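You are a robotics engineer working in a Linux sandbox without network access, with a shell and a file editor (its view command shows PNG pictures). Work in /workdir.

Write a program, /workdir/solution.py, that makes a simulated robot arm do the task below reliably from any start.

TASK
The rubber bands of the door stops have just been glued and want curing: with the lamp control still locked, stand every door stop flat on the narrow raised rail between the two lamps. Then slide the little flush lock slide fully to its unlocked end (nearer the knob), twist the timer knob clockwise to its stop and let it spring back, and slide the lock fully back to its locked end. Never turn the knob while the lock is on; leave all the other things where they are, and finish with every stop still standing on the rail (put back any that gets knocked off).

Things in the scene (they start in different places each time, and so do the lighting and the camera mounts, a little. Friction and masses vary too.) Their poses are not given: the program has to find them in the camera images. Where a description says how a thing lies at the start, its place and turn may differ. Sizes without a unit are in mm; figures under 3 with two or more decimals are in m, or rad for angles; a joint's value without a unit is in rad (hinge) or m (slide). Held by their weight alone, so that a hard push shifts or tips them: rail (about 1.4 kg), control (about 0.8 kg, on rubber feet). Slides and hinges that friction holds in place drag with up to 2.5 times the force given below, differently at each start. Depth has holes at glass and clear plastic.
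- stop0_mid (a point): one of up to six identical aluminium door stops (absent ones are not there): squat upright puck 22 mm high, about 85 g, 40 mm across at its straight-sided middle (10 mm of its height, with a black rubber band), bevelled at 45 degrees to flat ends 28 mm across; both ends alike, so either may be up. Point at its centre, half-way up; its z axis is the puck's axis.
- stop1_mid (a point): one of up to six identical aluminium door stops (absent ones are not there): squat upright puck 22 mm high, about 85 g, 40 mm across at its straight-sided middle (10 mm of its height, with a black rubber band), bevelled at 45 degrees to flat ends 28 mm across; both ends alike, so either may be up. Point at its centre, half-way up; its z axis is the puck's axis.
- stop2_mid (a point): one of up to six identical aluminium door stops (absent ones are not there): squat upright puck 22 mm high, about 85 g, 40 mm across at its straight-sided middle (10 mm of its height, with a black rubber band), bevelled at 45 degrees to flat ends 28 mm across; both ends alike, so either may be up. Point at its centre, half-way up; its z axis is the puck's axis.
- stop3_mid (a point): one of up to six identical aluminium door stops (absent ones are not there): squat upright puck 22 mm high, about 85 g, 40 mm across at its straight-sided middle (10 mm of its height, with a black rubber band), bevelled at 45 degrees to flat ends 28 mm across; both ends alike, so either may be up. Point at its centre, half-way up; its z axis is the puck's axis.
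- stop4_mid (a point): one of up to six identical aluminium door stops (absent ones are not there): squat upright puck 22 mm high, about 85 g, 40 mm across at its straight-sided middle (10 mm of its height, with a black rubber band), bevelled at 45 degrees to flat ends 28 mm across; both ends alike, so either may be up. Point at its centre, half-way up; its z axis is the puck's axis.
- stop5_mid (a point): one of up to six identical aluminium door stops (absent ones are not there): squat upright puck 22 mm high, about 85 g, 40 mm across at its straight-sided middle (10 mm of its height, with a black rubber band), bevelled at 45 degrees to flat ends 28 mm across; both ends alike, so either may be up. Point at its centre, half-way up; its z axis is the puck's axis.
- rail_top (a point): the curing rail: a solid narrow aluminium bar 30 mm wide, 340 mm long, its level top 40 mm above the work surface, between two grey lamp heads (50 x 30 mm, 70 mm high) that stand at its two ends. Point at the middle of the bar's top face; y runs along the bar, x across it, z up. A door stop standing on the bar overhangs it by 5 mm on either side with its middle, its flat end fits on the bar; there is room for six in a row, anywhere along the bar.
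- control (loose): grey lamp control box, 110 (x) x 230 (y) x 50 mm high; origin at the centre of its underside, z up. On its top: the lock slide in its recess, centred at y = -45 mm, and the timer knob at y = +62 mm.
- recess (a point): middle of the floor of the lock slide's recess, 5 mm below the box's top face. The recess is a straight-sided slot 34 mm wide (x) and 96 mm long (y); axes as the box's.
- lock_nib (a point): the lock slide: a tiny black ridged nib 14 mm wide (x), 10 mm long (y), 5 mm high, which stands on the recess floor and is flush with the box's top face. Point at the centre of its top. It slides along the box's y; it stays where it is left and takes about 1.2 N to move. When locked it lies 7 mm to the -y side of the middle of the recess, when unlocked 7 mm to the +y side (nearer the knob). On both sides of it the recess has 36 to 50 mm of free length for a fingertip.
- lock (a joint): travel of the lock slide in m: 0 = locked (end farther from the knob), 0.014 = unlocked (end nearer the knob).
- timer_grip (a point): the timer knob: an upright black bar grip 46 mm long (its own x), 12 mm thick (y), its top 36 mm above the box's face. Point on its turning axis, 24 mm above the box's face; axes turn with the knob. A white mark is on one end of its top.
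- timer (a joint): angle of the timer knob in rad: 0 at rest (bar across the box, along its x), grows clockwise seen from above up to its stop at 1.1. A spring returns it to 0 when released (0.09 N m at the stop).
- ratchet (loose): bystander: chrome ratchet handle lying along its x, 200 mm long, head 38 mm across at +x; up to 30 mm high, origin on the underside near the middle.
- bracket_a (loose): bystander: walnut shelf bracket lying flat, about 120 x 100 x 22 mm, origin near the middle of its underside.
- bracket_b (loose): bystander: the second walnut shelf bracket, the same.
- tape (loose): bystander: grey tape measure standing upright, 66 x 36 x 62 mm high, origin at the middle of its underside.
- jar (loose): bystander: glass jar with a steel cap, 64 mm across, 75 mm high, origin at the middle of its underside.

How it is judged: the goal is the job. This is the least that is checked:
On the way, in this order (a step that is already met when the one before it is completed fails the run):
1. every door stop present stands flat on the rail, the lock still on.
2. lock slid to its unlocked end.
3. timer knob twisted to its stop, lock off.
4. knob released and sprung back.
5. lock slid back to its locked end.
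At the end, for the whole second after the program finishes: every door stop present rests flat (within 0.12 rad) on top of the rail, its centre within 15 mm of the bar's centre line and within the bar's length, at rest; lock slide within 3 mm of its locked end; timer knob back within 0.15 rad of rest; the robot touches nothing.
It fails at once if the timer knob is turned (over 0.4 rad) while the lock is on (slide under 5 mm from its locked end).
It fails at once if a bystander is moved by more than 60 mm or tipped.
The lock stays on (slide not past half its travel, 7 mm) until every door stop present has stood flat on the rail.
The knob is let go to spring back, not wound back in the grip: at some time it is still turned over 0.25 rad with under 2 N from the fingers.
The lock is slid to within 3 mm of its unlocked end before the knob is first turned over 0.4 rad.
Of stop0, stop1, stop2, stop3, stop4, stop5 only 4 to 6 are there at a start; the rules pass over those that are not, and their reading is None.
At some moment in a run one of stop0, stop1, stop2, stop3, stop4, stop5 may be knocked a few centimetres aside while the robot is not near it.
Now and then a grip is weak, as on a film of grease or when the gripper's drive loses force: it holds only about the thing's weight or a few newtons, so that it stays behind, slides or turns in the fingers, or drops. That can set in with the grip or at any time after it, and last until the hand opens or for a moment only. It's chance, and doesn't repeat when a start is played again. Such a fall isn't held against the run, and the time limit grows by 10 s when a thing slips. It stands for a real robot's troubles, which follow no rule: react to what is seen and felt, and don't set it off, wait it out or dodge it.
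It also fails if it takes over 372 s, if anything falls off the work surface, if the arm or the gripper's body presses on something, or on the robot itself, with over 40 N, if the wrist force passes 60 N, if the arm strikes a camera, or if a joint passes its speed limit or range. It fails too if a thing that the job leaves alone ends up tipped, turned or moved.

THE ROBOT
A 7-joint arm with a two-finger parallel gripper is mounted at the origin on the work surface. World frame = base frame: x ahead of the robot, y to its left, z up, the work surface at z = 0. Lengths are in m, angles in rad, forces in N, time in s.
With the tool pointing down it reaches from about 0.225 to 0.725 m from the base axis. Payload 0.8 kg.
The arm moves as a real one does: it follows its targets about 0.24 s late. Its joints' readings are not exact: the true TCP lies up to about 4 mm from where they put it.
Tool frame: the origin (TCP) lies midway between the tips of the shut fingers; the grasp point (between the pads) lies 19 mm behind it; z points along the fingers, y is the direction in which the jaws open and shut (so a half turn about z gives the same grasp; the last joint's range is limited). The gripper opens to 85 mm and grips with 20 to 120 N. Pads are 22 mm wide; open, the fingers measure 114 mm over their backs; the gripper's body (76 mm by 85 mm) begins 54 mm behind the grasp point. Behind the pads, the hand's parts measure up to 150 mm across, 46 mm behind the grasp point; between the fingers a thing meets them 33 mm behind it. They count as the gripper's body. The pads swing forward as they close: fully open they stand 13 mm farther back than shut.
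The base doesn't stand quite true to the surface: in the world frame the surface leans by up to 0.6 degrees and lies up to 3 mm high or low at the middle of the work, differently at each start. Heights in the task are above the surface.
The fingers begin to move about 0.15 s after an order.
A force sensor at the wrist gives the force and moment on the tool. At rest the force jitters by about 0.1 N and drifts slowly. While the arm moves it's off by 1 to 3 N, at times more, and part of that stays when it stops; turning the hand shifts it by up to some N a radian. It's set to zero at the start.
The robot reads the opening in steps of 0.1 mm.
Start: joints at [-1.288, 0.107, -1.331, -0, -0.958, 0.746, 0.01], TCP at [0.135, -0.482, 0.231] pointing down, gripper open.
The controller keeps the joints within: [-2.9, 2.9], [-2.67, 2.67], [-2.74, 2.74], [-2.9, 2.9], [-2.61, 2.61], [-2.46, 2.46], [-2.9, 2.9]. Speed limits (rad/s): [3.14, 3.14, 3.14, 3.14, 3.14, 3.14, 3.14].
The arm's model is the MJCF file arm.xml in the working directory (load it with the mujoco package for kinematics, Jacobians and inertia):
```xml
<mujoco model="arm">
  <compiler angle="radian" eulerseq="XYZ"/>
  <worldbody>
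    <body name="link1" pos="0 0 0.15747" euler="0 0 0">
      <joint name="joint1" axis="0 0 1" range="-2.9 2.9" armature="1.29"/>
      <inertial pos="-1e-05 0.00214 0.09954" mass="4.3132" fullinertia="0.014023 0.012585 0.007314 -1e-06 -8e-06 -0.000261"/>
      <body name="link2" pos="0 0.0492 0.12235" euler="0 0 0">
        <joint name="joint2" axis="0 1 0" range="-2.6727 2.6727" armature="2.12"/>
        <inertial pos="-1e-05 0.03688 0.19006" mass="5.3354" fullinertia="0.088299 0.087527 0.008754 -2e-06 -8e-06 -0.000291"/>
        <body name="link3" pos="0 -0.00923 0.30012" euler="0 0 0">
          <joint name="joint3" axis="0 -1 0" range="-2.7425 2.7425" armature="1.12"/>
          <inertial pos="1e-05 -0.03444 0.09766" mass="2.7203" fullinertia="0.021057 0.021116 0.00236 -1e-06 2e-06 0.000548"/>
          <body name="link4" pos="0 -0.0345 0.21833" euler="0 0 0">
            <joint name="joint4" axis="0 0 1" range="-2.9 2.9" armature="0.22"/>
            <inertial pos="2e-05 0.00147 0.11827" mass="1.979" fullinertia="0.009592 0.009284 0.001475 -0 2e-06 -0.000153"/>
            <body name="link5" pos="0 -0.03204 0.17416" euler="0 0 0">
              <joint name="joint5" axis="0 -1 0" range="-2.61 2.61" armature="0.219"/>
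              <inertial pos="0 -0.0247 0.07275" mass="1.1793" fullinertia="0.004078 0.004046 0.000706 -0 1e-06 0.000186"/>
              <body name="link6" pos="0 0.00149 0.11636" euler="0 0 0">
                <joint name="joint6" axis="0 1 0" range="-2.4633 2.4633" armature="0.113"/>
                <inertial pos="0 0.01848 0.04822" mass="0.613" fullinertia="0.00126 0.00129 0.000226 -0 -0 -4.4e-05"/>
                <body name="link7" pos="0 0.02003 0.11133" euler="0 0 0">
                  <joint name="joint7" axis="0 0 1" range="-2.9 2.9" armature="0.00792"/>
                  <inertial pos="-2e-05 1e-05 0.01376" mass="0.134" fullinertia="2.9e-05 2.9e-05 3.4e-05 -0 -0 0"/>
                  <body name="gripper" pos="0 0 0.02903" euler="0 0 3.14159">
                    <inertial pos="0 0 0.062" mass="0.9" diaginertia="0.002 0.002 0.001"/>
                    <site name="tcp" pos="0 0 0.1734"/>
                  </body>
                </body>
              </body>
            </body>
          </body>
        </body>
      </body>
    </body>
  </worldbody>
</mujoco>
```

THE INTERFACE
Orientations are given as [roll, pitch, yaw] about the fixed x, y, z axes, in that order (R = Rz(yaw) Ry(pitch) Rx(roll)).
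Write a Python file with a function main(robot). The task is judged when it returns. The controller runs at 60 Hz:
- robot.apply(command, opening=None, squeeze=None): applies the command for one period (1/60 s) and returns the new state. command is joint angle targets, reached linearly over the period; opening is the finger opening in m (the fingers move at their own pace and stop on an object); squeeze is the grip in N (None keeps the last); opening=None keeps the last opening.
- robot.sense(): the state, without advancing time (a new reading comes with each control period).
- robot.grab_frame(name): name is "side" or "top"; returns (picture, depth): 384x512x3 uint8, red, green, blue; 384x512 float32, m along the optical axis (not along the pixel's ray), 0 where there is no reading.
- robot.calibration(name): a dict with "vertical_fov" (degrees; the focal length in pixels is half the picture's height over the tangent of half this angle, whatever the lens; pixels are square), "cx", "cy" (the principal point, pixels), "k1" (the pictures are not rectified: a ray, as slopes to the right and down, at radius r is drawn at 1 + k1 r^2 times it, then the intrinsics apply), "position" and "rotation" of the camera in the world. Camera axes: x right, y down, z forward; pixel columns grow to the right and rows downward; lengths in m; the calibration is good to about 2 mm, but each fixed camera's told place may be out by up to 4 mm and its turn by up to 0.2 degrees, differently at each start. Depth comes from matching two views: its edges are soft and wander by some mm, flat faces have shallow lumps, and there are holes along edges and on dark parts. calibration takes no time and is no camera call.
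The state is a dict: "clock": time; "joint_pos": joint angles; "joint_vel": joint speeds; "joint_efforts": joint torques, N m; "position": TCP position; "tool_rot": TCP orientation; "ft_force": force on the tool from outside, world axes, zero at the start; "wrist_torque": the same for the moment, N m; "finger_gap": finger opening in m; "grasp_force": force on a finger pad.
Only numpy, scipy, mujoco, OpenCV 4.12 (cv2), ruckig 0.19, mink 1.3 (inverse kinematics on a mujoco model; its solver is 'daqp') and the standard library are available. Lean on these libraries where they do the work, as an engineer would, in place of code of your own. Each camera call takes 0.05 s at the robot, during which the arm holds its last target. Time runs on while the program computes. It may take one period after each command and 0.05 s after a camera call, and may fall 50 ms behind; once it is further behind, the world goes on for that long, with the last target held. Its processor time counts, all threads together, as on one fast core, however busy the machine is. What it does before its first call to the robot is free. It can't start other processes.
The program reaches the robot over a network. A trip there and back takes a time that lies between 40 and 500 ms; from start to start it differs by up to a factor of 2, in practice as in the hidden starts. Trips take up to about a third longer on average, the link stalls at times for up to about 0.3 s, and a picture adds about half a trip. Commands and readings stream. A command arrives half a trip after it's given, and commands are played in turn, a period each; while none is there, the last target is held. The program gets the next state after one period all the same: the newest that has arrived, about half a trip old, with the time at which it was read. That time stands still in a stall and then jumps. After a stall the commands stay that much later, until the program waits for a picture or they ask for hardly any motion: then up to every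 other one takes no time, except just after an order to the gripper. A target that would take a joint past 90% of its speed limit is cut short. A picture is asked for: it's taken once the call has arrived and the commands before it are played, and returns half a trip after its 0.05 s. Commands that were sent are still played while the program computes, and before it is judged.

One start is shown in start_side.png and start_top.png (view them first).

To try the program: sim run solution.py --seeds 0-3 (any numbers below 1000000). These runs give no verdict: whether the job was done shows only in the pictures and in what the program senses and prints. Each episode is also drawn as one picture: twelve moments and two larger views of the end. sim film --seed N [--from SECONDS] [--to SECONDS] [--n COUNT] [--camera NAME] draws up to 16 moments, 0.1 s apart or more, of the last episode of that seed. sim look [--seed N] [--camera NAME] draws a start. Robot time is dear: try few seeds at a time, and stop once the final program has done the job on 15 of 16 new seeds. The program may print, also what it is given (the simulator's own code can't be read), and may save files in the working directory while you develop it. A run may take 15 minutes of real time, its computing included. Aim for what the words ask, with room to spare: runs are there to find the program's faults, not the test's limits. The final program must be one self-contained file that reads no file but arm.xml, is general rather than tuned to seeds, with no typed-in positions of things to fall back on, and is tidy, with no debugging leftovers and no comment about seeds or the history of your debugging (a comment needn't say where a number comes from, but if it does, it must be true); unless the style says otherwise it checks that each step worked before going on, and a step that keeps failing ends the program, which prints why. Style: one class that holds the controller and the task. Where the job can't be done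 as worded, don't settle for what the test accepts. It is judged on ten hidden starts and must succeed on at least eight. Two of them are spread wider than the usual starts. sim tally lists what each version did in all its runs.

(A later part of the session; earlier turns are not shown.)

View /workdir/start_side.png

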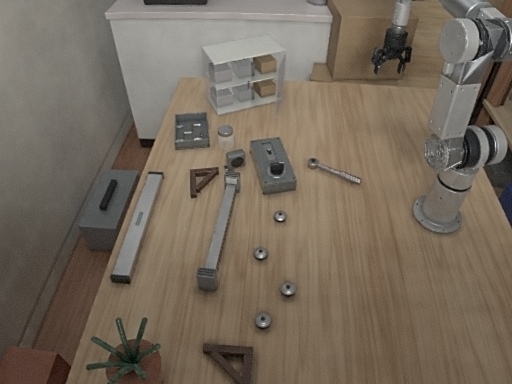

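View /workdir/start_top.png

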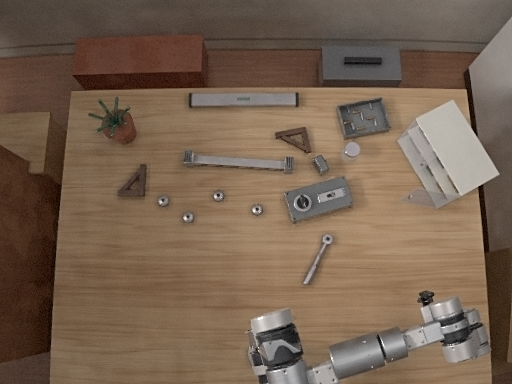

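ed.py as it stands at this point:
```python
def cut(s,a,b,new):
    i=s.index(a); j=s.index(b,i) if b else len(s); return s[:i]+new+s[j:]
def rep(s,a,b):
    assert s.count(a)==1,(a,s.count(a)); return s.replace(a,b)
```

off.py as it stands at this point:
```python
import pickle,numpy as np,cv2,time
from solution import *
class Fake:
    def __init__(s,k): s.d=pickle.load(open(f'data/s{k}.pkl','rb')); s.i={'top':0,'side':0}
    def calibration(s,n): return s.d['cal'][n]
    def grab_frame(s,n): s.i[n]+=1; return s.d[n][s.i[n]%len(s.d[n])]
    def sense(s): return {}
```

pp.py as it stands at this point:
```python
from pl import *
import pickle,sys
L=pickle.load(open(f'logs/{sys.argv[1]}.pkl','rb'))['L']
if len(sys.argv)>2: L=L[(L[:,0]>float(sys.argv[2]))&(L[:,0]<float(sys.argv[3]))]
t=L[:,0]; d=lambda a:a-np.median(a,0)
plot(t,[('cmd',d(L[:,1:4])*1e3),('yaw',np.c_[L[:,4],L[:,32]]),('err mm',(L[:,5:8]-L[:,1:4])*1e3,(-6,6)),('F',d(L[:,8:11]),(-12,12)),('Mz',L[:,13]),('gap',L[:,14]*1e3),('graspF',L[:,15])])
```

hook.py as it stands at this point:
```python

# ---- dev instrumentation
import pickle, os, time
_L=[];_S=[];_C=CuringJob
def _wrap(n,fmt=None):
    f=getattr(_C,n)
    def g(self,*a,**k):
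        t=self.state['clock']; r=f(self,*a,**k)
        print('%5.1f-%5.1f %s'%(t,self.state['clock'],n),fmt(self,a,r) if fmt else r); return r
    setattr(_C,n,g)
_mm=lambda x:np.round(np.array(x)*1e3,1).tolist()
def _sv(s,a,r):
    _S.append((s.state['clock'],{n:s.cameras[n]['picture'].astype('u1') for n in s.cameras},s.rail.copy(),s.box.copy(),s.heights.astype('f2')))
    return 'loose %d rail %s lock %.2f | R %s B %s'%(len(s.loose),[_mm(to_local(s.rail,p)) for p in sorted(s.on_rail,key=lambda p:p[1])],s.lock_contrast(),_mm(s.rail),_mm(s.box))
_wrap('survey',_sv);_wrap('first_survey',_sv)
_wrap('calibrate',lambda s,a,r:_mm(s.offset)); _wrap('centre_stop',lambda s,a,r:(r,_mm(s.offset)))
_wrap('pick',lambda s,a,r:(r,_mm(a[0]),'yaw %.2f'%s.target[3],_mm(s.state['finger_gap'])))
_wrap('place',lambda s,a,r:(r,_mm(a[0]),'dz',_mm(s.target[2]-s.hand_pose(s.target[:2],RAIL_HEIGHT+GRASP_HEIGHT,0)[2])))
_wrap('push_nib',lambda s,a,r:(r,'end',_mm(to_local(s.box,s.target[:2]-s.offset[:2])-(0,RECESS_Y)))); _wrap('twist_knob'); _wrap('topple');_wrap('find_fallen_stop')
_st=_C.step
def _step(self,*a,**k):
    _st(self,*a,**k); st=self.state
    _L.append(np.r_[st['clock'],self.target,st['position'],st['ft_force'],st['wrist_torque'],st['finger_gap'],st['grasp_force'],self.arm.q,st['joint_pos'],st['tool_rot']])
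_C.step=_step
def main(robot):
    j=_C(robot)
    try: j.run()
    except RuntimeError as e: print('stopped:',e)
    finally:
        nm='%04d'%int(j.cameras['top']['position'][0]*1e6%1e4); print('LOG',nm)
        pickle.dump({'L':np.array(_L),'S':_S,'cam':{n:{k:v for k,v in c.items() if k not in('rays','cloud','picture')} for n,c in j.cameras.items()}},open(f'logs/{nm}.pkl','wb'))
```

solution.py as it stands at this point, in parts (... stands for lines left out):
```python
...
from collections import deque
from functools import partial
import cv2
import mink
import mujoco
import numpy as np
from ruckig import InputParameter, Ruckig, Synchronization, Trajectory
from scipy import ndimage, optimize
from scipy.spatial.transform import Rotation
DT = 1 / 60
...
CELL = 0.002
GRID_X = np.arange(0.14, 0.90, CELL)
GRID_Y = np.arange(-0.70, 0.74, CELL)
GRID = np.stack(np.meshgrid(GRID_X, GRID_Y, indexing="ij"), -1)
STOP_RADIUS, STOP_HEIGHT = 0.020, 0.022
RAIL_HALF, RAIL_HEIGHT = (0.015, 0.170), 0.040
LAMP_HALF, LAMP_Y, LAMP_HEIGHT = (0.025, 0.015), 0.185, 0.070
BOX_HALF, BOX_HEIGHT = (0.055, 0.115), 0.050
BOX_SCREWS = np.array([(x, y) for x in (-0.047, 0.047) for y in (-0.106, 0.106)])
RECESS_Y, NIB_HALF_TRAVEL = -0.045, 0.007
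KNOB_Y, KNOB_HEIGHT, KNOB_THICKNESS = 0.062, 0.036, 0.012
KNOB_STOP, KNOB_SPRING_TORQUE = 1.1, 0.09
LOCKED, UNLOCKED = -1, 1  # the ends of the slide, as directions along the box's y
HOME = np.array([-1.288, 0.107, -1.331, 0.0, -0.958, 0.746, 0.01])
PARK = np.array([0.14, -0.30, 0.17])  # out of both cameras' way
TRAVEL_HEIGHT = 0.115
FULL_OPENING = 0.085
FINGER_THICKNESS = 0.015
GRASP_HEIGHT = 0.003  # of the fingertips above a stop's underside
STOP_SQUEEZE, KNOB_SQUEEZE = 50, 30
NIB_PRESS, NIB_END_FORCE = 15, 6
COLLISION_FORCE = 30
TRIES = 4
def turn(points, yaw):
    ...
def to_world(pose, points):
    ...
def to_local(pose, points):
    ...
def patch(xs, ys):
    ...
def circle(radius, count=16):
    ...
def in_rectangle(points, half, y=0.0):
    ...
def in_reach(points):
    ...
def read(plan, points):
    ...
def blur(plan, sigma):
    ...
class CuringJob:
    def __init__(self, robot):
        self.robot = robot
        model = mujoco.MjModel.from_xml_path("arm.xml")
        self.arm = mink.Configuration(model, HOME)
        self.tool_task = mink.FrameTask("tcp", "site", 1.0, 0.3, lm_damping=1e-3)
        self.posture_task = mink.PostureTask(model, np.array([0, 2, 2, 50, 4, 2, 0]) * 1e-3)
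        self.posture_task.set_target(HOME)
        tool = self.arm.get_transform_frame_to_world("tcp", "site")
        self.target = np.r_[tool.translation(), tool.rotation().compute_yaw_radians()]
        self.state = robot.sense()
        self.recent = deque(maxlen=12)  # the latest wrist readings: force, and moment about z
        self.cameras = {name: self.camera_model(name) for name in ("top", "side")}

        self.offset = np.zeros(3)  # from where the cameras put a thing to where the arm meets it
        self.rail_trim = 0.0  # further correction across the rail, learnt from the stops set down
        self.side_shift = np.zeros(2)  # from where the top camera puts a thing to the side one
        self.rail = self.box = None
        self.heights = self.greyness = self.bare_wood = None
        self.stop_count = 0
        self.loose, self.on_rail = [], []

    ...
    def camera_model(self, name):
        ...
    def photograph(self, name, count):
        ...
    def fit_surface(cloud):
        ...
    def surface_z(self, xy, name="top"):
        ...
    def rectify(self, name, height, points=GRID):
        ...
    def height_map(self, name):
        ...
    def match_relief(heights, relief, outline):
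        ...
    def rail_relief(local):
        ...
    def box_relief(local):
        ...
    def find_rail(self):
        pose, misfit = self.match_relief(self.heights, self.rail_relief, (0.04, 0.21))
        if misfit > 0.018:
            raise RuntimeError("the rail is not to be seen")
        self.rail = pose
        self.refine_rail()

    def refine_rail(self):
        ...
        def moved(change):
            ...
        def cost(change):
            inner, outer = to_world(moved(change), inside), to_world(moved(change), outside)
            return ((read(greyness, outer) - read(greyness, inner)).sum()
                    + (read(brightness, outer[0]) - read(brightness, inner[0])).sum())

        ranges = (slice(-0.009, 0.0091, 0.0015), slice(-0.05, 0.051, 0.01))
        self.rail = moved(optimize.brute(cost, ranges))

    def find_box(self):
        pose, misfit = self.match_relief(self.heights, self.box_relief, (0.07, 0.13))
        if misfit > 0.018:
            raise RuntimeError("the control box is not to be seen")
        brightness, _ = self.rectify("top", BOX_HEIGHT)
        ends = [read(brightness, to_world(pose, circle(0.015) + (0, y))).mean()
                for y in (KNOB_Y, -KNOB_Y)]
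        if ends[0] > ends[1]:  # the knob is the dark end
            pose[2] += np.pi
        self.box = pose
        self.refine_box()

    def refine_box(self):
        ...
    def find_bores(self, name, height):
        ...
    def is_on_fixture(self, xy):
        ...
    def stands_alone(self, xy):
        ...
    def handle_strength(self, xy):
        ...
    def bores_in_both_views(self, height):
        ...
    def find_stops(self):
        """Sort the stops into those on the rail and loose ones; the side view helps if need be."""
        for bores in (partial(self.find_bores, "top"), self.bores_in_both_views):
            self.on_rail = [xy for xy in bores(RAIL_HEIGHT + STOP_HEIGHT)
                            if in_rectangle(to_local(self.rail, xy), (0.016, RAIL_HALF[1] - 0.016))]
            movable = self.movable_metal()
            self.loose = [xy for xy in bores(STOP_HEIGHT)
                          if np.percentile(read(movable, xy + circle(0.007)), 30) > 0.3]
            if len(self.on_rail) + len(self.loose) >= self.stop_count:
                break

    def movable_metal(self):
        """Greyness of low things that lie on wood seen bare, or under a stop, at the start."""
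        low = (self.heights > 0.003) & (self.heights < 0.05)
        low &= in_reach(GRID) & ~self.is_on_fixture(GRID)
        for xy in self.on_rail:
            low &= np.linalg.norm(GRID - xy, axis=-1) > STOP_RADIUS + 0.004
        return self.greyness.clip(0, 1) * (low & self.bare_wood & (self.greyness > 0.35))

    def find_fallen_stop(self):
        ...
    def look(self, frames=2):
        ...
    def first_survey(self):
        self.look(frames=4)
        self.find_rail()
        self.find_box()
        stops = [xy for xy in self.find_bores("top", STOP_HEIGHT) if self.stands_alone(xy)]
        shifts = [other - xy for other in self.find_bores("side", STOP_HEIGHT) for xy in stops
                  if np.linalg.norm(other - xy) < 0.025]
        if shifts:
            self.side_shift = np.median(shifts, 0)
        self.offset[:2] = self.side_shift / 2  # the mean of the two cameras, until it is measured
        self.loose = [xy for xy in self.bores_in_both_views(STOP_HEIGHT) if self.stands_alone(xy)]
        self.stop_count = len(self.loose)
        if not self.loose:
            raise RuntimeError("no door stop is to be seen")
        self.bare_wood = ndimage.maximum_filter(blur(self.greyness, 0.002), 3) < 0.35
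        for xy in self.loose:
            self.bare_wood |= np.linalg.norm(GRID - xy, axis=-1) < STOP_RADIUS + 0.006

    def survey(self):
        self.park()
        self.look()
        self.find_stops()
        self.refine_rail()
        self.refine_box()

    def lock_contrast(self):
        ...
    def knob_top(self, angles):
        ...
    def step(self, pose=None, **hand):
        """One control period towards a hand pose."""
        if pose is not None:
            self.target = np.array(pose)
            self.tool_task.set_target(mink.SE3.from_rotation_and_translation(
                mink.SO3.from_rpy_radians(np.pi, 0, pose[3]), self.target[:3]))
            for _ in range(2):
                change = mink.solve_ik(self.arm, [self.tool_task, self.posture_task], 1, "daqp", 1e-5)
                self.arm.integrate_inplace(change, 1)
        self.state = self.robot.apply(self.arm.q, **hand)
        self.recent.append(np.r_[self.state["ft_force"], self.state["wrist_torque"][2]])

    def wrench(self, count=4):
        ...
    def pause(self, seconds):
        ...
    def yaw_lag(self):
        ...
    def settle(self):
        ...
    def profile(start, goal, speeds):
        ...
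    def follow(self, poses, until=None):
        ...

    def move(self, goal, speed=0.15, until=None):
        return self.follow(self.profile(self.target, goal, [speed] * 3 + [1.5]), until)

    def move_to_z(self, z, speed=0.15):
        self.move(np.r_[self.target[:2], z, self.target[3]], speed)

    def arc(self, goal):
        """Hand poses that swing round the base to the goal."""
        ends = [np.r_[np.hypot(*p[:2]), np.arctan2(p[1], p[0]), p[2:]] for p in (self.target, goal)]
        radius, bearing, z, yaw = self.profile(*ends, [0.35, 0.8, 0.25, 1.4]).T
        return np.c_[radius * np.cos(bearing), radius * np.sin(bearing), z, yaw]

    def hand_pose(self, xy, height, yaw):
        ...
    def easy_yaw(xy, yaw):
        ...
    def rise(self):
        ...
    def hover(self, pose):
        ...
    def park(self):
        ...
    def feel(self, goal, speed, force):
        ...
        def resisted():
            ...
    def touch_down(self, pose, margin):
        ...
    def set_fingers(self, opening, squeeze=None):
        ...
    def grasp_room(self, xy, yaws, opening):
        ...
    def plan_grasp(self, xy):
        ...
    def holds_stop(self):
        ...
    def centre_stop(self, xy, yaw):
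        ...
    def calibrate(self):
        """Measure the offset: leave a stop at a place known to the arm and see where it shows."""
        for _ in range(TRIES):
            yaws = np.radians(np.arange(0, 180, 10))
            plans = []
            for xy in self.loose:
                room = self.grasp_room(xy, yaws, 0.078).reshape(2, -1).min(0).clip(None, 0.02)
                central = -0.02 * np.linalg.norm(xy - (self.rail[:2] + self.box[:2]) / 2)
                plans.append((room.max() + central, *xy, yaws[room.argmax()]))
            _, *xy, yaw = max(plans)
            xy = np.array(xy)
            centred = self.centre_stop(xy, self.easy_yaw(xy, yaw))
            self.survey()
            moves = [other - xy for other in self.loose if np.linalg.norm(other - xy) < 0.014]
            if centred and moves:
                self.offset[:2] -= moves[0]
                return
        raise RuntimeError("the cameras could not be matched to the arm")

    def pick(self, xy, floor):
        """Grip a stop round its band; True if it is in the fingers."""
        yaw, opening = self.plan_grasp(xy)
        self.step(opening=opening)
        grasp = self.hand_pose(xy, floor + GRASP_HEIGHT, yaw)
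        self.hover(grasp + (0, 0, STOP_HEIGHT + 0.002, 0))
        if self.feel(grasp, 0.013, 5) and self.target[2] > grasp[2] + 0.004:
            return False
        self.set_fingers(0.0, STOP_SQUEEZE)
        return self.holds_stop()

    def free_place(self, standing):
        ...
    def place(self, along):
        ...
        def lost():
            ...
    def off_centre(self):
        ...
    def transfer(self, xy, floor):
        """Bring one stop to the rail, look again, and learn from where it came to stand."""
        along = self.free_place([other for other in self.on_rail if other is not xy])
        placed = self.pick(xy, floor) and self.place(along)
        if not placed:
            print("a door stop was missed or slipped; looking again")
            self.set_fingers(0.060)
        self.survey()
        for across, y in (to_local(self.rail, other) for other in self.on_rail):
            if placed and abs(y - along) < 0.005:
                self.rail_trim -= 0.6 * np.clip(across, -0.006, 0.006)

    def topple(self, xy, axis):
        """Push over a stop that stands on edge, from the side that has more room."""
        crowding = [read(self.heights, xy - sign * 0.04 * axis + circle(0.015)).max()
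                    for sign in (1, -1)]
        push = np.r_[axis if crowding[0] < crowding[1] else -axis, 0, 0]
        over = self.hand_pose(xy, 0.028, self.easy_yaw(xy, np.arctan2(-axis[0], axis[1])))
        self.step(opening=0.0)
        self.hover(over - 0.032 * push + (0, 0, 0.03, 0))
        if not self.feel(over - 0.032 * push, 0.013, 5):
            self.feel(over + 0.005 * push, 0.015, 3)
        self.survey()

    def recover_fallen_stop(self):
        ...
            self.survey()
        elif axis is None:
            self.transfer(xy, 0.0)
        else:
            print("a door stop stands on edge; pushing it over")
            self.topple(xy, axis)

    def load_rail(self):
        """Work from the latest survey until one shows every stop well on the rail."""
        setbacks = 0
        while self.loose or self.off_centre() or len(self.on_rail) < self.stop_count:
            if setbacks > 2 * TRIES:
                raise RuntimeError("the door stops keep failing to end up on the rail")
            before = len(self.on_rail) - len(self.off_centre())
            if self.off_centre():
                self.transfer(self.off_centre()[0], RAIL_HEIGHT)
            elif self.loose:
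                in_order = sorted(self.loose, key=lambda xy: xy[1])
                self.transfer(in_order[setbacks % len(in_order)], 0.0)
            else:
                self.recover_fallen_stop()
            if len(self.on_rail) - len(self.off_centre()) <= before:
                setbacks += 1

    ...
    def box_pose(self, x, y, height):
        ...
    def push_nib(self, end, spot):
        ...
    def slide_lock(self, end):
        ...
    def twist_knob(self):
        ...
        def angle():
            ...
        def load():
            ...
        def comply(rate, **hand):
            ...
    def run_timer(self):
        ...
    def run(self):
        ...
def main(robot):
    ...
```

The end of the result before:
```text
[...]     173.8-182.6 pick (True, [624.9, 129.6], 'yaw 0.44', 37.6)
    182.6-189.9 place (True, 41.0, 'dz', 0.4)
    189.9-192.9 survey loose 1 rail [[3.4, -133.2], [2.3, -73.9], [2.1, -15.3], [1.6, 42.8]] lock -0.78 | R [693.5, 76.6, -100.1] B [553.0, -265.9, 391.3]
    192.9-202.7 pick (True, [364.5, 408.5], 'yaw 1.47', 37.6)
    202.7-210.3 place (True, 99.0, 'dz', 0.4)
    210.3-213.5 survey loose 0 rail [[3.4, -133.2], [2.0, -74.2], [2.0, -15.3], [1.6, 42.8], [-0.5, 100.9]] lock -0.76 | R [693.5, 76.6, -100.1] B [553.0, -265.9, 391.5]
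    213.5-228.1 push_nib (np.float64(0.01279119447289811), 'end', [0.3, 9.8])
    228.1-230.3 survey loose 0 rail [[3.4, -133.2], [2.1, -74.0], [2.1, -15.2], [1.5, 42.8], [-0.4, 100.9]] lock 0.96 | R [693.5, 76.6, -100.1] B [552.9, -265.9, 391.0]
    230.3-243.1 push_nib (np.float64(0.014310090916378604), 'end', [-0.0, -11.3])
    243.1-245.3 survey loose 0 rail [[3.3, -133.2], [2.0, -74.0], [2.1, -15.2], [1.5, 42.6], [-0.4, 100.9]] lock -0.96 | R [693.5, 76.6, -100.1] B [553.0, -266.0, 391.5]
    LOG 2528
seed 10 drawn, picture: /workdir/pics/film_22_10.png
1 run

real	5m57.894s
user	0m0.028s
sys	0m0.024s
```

```bash
cd /workdir; sim film --seed 10 --from 36 --to 51 --n 12 --camera side
```

```text
picture: /workdir/pics/part_0_10.png
```

View /workdir/pics/part_0_10.png

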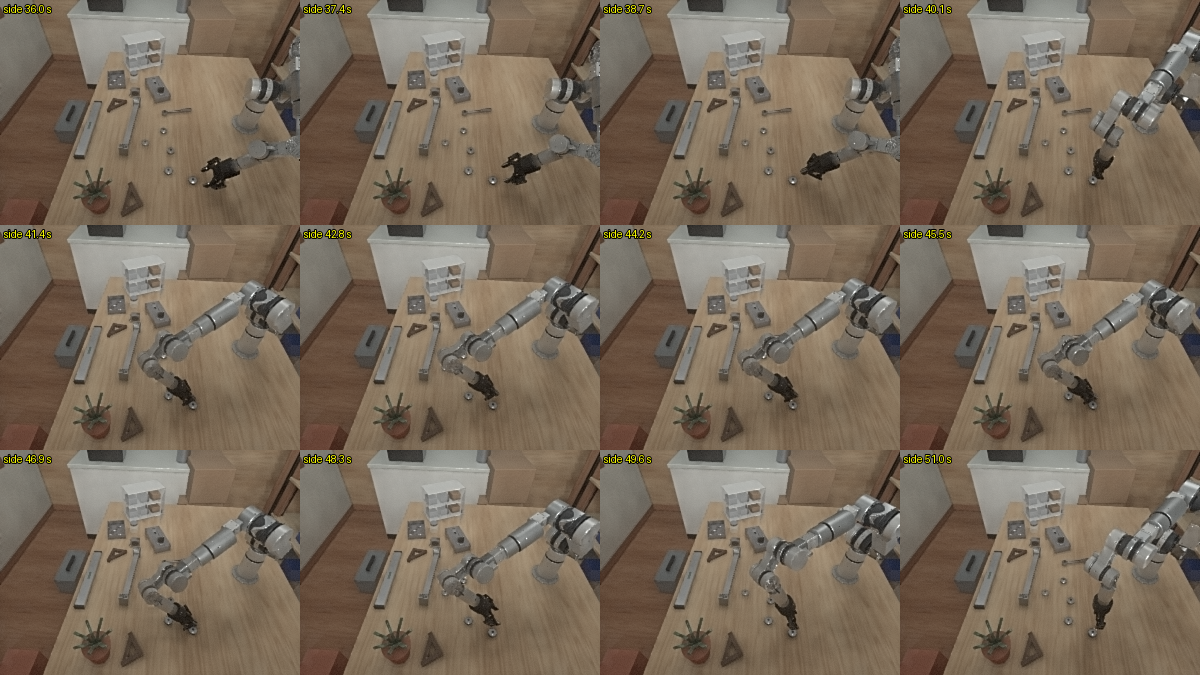

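```bash
cd /workdir; python - <<'E'
from ed import *
s=open('solution.py').read()
s=rep(s,"        self.find_stops()\n        self.refine_rail()\n","        self.find_stops()\n")
s=cut(s,"        self.rail = pose\n        self.refine_rail()","    def find_box",'''        # Fit the bar's grey top; its edge that faces the camera also turns dark sharply.
        brightness, greyness = self.rectify("top", RAIL_HEIGHT)
        brightness, greyness = np.log(brightness), greyness.clip(0, 1)
        facing = np.sign(to_local(pose, self.cameras["top"]["position"][:2])[0])
        along = np.arange(-0.15, 0.151, 0.004)
        inside = patch(facing * np.array([0.013, -0.013]), along)
        outside = patch(facing * np.array([0.017, -0.017]), along)

        def moved(change):
            return np.r_[to_world(pose, (change[0], 0)), pose[2] + change[1]]

        def cost(change):
            inner, outer = to_world(moved(change), inside), to_world(moved(change), outside)
            return ((read(greyness, outer) - read(greyness, inner)).sum()
                    + (read(brightness, outer[0]) - read(brightness, inner[0])).sum())

        ranges = (slice(-0.009, 0.0091, 0.0015), slice(-0.05, 0.051, 0.01))
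        self.rail = moved(optimize.brute(cost, ranges))

''')
open('solution.py','w').write(s)
E
cat > abuse.py <<'E'
def _run(self):
    self.pause(.5); self.first_survey(); self.calibrate()
    xy=min(self.loose,key=lambda p:p[0]); az=np.arctan2(xy[1],xy[0]); u=xy/np.linalg.norm(xy)
    self.step(opening=.060); self.hover(self.hand_pose(xy,.06,az)); 
    rpy=mink.SO3.from_rpy_radians; P=[0.]
    class S3:
        @staticmethod
        def from_rpy_radians(r,p,y): return rpy(r,P[0],y)
    real=mink.SO3; mink.SO3=S3
    def tilt(a):
        for v in np.linspace(P[0],a,150): P[0]=v; self.step(self.target)
    tilt(-.7); self.move(self.hand_pose(xy+.009*u,.02,az),.04); self.feel(self.hand_pose(xy+.009*u,.007,az),.01,3); print(self.set_fingers(0,50),self.state['position']-self.target[:3]); self.move_to_z(.05); tilt(.87)
    print(self.feel(self.hand_pose(xy,.005,az),.012,2.5),self.target,self.state['finger_gap']); self.set_fingers(.066); self.move_to_z(.1); tilt(0); mink.SO3=real
    self.survey(); print(self.loose)
    k=[p for p in self.loose if np.linalg.norm(p-xy)>.05]
    mm=self.movable_metal
    self.movable_metal=lambda: mm()*np.all([np.linalg.norm(GRID-p,axis=-1)>.03 for p in k],0)
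    self.recover_fallen_stop(); self.movable_metal=mm; self.survey()
_C.run=_run
E
cat solution.py hook.py abuse.py > dev.py; time sim run dev.py --seeds 13
```

```text
seed 13: ran (59.28 s, 2.94 s of it while the program computed)
  peaks (forces smoothed over 0.04 s; joint_speed as a share of its limit): {'wrist_N': 10.39, 'joint_speed': 0.48}
  printed:
      0.4-  0.4 first_survey loose 4 rail [] lock -0.71 | R [646.0, 223.9, -59.7] B [573.0, -181.0, -547.0]
      0.4- 23.8 centre_stop (True, [-5.2, -2.2, -1.9])
     23.8- 27.1 survey loose 4 rail [] lock -0.69 | R [646.0, 223.9, -59.7] B [573.0, -181.0, -547.0]
      0.4- 27.1 calibrate [-7.0, -2.8, -1.9]
    0.0377 [ 0.00056618 -0.00033319  0.00043561]
    True [0.44758514 0.06618443 0.01023018 0.15061317] 0.0377
     51.0- 53.7 survey loose 3 rail [] lock -0.75 | R [646.0, 223.9, -59.7] B [573.0, -180.8, -547.1]
    [array([0.48583756, 0.28607775]), array([0.5668354 , 0.12854995]), array([0.57953693, 0.23042768])]
     53.7- 53.7 find_fallen_stop (None, None)
    a door stop is out of sight; looking again
     53.7- 55.1 survey loose 0 rail [] lock -0.66 | R [646.0, 223.9, -59.7] B [573.0, -181.0, -547.1]
     55.1- 56.5 survey loose 3 rail [] lock -0.71 | R [646.0, 223.9, -59.7] B [573.0, -181.0, -547.1]
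    LOG 9157
seed 13 drawn, picture: /workdir/pics/film_23_13.png
1 run

real	1m38.575s
user	0m0.025s
sys	0m0.012s
```

```bash
cd /workdir; cat > m2.py <<'E'
from off import *
d=pickle.load(open('logs/9157.pkl','rb')); j=CuringJob(Fake(13)); 
for n in j.cameras: j.cameras[n].update(d['cam'][n]); j.cameras[n]['picture']=d['S'][2][1][n].astype('f4')
P=np.array([.44,.065])+patch(np.arange(.1,-.1,-.0005),np.arange(.1,-.1,-.0005))
L,G=j.rectify('top',.016,P);L2,G2=j.rectify('side',.016,P);H=read(d['S'][2][4].astype('f4'),P); print(H.max(),G.max())
cv2.imwrite('pics/a.png',np.hstack([L*1.3,G*250,L2*1.3,H*6000]).clip(0,255).astype('u1'))
E
python m2.py
```

View /workdir/pics/a.png

```text
0.033447266 0.7832842
```

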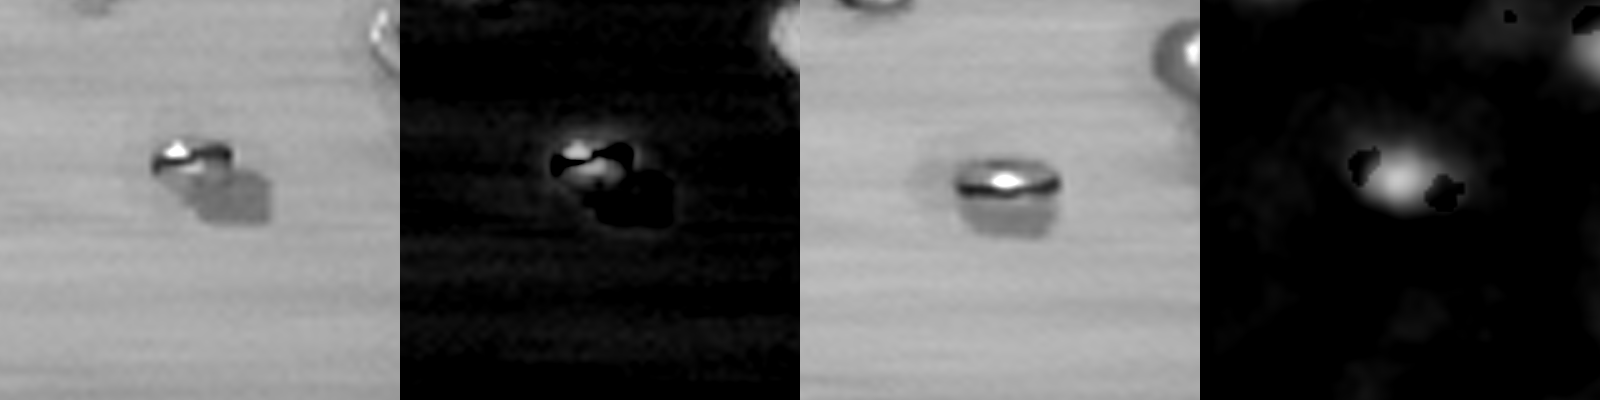

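```bash
cd /workdir; python - <<'E'
from ed import *
s=open('solution.py').read()
s=cut(s,"    def movable_metal","    def look(",'''    def open_ground(self):
        """Where a loose stop can be: wood that was bare, or under a stop, at the start."""
        ground = self.bare_wood & in_reach(GRID) & ~self.is_on_fixture(GRID) & (self.heights < 0.05)
        for xy in self.on_rail:
            ground &= np.linalg.norm(GRID - xy, axis=-1) > STOP_RADIUS + 0.004
        return ground

    def find_fallen_stop(self):
        """A stop whose bore does not show: its place and, if it stands on edge, its axis."""
        growth = blur((self.heights - self.bare_heights) * self.open_ground(), 0.006)
        if growth.max() < 0.009:
            return None, None
        peak = GRID[np.unravel_index(growth.argmax(), growth.shape)]
        # On edge, a stop is taller and shows its black band as a line across its top.
        brightness = self.rectify("top", 2 * STOP_RADIUS - 0.005)[0]
        band = patch([0.0], np.linspace(-0.014, 0.014, 11))[0]
        level, *xy, yaw = min(
            (read(brightness, to_world(np.r_[xy, yaw], band)).mean(), *xy, yaw)
            for xy in peak + patch(*[np.linspace(-0.008, 0.008, 9)] * 2).reshape(-1, 2)
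            for yaw in np.radians(np.arange(0, 180, 15)))
        if level < 0.6 * np.median(brightness) and read(self.heights, peak[None])[0] > 0.025:
            return np.array(xy), turn((1, 0), yaw)
        return peak, None

''')
s=rep(s,"movable = self.movable_metal()","metal = self.greyness * (self.open_ground() & (self.heights > 0.003))")
s=rep(s,"read(movable, xy + circle(0.007)), 30) > 0.3]","read(metal, xy + circle(0.007)), 30) > 0.35]")
s=rep(s,'''        for xy in self.loose:
            self.bare_wood |= np.linalg.norm(GRID - xy, axis=-1) < STOP_RADIUS + 0.006
''','''        self.bare_heights = self.heights.clip(0)
        for xy in self.loose:
            under = np.linalg.norm(GRID - xy, axis=-1) < STOP_RADIUS + 0.006
            self.bare_wood[under], self.bare_heights[under] = True, 0
''')
s=rep(s,"        self.heights = self.greyness = self.bare_wood = None\n","        self.heights = self.greyness = self.bare_wood = self.bare_heights = None\n")
open('solution.py','w').write(s)
a=open('abuse.py').read().replace('movable_metal','open_ground')
open('abuse.py','w').write(a)
E
cat solution.py hook.py abuse.py > dev.py; time sim run dev.py --seeds 13
```

```text
seed 13: ran (72.43 s, 3.17 s of it while the program computed)
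  peaks (forces smoothed over 0.04 s; joint_speed as a share of its limit): {'wrist_N': 10.41, 'joint_speed': 0.48}
  printed:
      0.4-  0.4 first_survey loose 4 rail [] lock -0.71 | R [646.0, 223.9, -59.7] B [573.0, -181.0, -547.0]
      0.4- 24.0 centre_stop (True, [-5.2, -2.2, -1.9])
     24.0- 27.3 survey loose 4 rail [] lock -0.72 | R [646.0, 223.9, -59.7] B [573.0, -181.0, -547.1]
      0.4- 27.3 calibrate [-7.6, -2.8, -1.9]
    0.0377 [ 0.00063969 -0.00034694  0.00050373]
    True [0.44772574 0.06620559 0.01092213 0.150444  ] 0.0377
     51.3- 54.0 survey loose 3 rail [] lock -0.68 | R [646.0, 223.9, -59.7] B [573.0, -181.0, -547.1]
    [array([0.48627265, 0.2858434 ]), array([0.56691211, 0.12853823]), array([0.57954459, 0.23037797])]
     54.0- 54.0 find_fallen_stop (array([0.46 , 0.062]), array([0.96592583, 0.25881905]))
    a door stop stands on edge; pushing it over
     65.4- 68.5 survey loose 0 rail [] lock -0.73 | R [646.0, 223.9, -59.7] B [573.0, -180.7, -547.0]
     54.0- 68.5 topple None
     68.5- 69.8 survey loose 3 rail [] lock -0.68 | R [646.0, 223.9, -59.7] B [573.0, -181.0, -547.0]
    LOG 9157
seed 13 drawn, picture: /workdir/pics/film_24_13.png
1 run

real	1m53.847s
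user	0m0.031s
sys	0m0.008s
```

```bash
cd /workdir; sed -i "s/d\['S'\]\[2\]/d['S'][4]/g" m2.py; python m2.py; python pp.py 9157 56 67
```

View /workdir/pics/a.png

View /workdir/pics/p.png

```text
0.025024414 0.88568836
```

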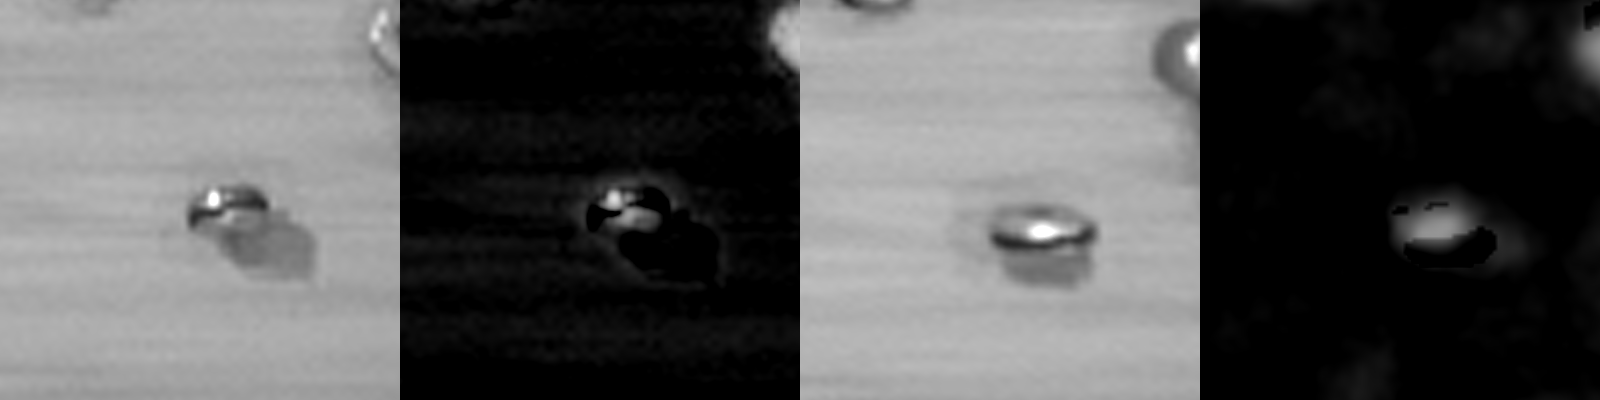

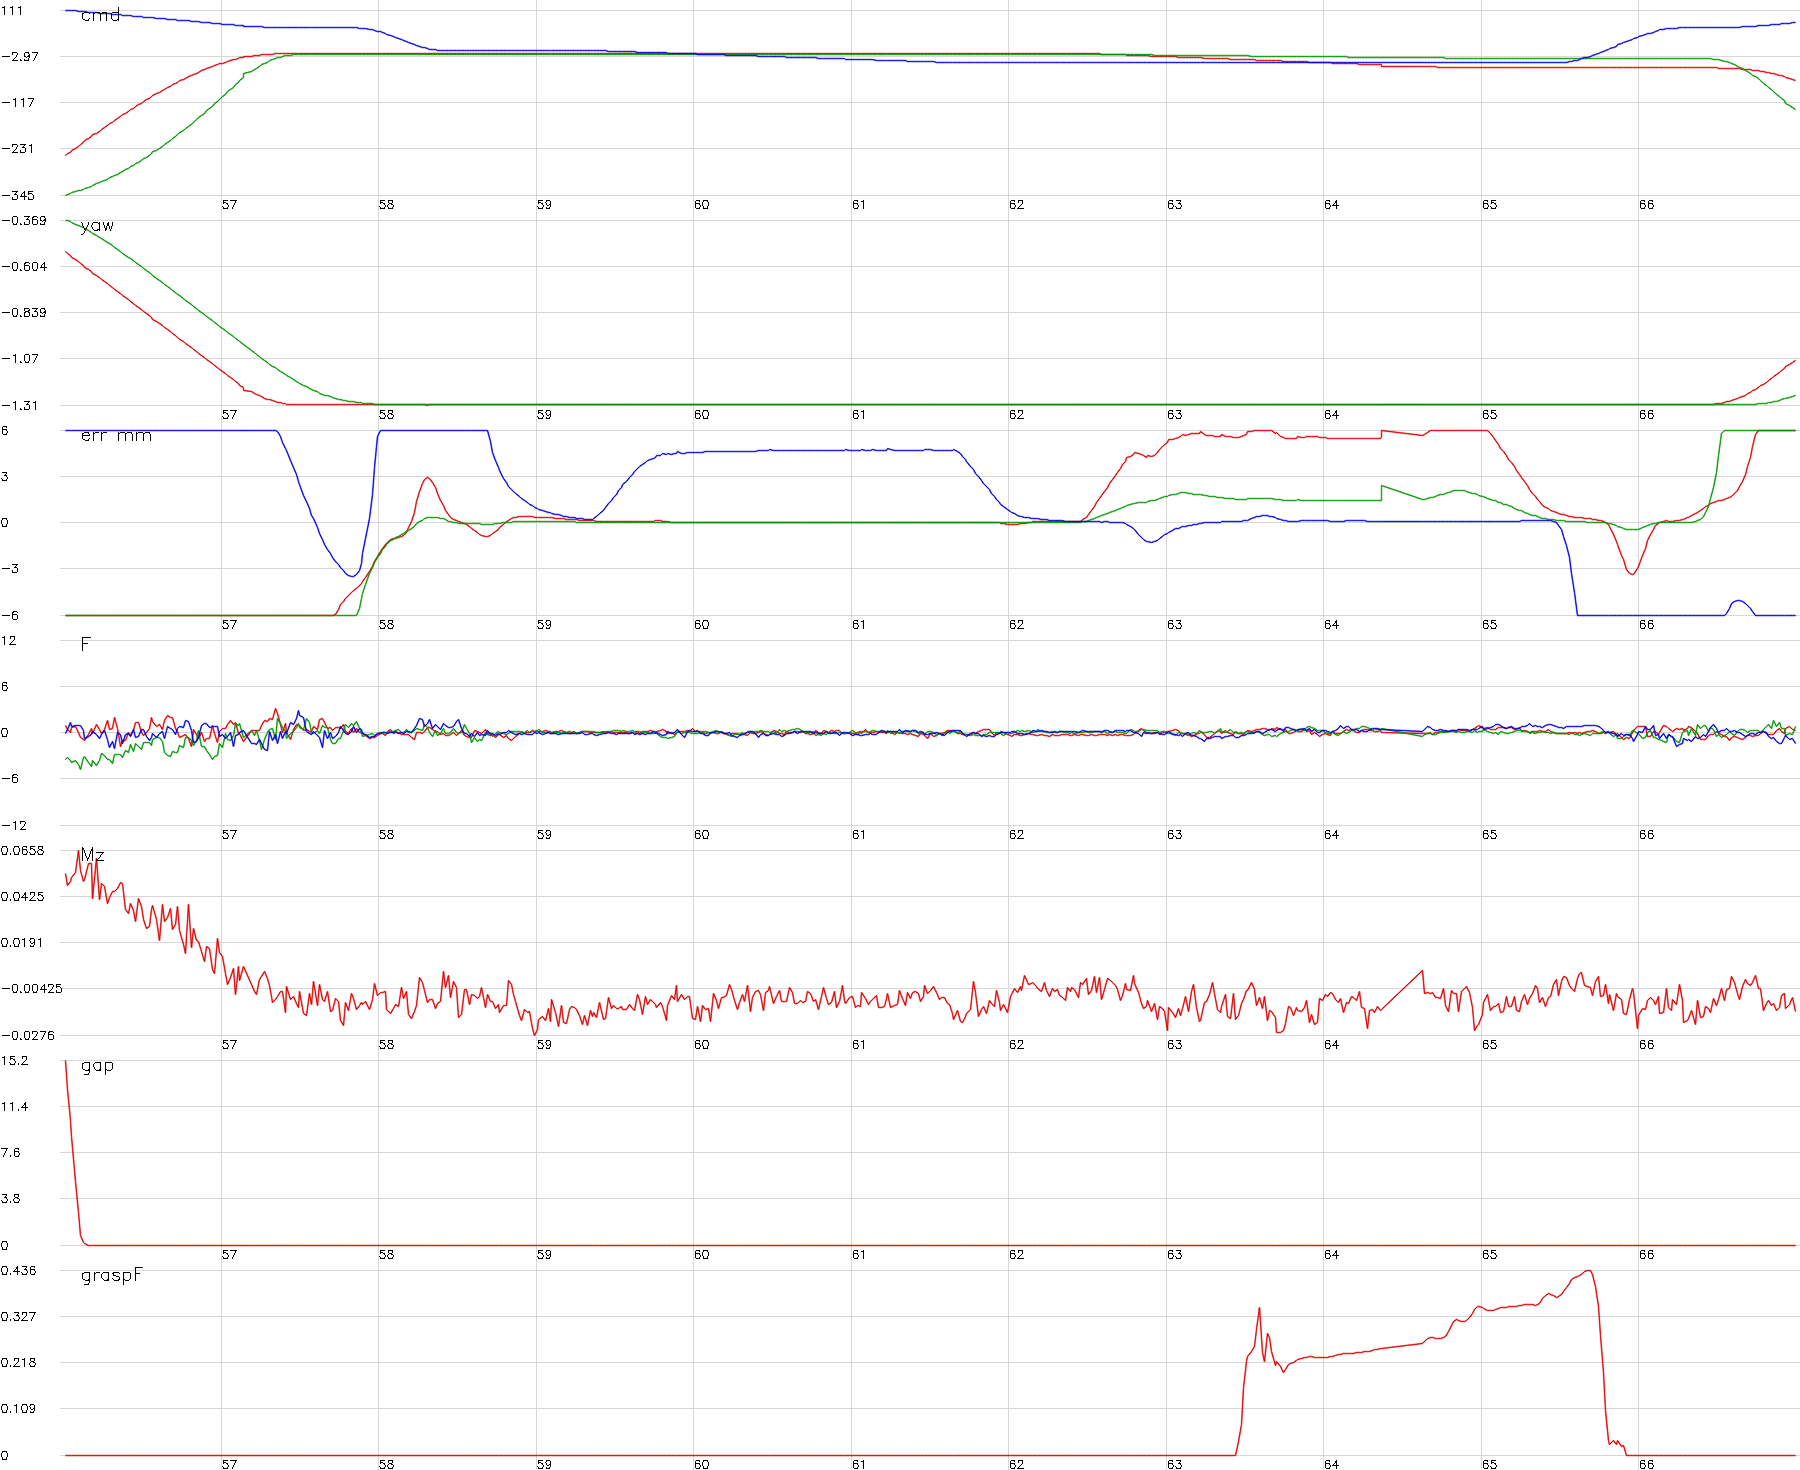

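```bash
cd /workdir; python - <<'E'
from ed import *
s=open('solution.py').read()
s=cut(s,"    def find_fallen_stop","    def look(",'''    def find_fallen_stop(self):
        """The pose of a stop that stands on edge or leans, its axis as yaw; None if there is none."""
        growth = blur((self.heights - self.bare_heights) * self.open_ground(), 0.006)
        if growth.max() < 0.009:
            return None
        peak = GRID[np.unravel_index(growth.argmax(), growth.shape)]
        # Its black band shows as a line across its top.
        brightness = self.rectify("top", 2 * STOP_RADIUS - 0.005)[0]
        band = patch([0.0], np.linspace(-0.014, 0.014, 11))
        places = peak + patch(*[np.linspace(-0.008, 0.008, 9)] * 2).reshape(-1, 2)
        poses = [np.r_[xy, yaw] for xy in places for yaw in np.radians(np.arange(0, 180, 15))]
        return min(poses, key=lambda pose: read(brightness, to_world(pose, band)).mean())

''')
s=cut(s,"    def topple","    def load_rail",'''    def topple_fallen_stop(self):
        """Grip a stop that does not lie flat and let it go aslant, so that it falls on its end."""
        pose = self.find_fallen_stop()
        print("a door stop is out of sight" if pose is None else "a door stop does not lie flat")
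        if pose is not None and self.pick(pose[:2], 0.0, self.easy_yaw(pose[:2], pose[2]), 0.070):
            self.move_to_z(self.target[2] + 0.02)
            self.tilt_hand(-0.55)
            self.settle()
            self.set_fingers(0.070)
            self.rise()
            self.tilt_hand(0.0)
        self.set_fingers(0.070)
        self.survey()

''')
s=rep(s,"self.recover_fallen_stop()","self.topple_fallen_stop()")
s=rep(s,"def pick(self, xy, floor):","def pick(self, xy, floor, yaw, opening):")
s=rep(s,"        yaw, opening = self.plan_grasp(xy)\n","")
s=rep(s,"self.pick(xy, floor) and","self.pick(xy, floor, *self.plan_grasp(xy)) and")
s=rep(s,"from_rpy_radians(np.pi, 0, pose[3])","from_rpy_radians(np.pi, self.pitch, pose[3])")
s=rep(s,"        self.state = robot.sense()\n","        self.pitch = 0.0\n        self.state = robot.sense()\n")
s=rep(s,"    def arc(self",'''    def tilt_hand(self, pitch):
        """Lean the hand about the line in which its jaws close."""
        for self.pitch in self.profile([0, 0, 0, self.pitch], [0, 0, 0, pitch], [0.4] * 4)[:, 3]:
            self.step(self.target)

    def arc(self''')
open('solution.py','w').write(s)
h=open('hook.py').read().replace("_wrap('topple')","_wrap('topple_fallen_stop')"); open('hook.py','w').write(h)
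a=open('abuse.py').read().replace('recover_fallen_stop','topple_fallen_stop')
a=cut(a,"    rpy=mink","    tilt(-.7)","    tilt=self.tilt_hand\n").replace("; mink.SO3=real","")
open('abuse.py','w').write(a)
E
cat solution.py hook.py abuse.py > dev.py; time sim run dev.py --seeds 13
```

```text
seed 13: ran (75.72 s, 2.16 s of it while the program computed)
  peaks (forces smoothed over 0.04 s; joint_speed as a share of its limit): {'wrist_N': 10.41, 'joint_speed': 0.48}
  printed:
      0.4-  0.4 first_survey loose 4 rail [] lock -0.71 | R [646.0, 223.9, -59.7] B [573.0, -181.0, -547.0]
      0.4- 23.2 centre_stop (True, [-5.2, -2.2, -1.9])
     23.2- 26.5 survey loose 4 rail [] lock -0.75 | R [646.0, 223.9, -59.7] B [573.0, -180.9, -547.1]
      0.4- 26.5 calibrate [-7.7, -2.8, -1.9]
    0.0377 [ 0.00064024 -0.00034615  0.00050614]
    True [0.44774523 0.06620857 0.01101674 0.15046138] 0.0377
     51.4- 54.0 survey loose 3 rail [] lock -0.72 | R [646.0, 223.9, -59.7] B [573.0, -181.0, -547.1]
    [array([0.48586746, 0.285992  ]), array([0.56687223, 0.12861452]), array([0.57963572, 0.2304179 ])]
     54.0- 54.0 find_fallen_stop [0.46       0.062      0.26179939]
    a door stop does not lie flat
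     54.0- 62.9 pick (True, [460.0, 62.0], 'yaw 0.26', 37.9)
     69.8- 71.9 survey loose 1 rail [] lock -0.74 | R [646.0, 223.9, -59.7] B [573.0, -181.0, -547.1]
     54.0- 71.9 topple_fallen_stop None
     71.9- 73.3 survey loose 4 rail [] lock -0.73 | R [646.0, 223.9, -59.7] B [573.0, -180.7, -547.0]
    LOG 9157
seed 13 drawn, picture: /workdir/pics/film_25_13.png
1 run

real	1m50.609s
user	0m0.030s
sys	0m0.015s
```

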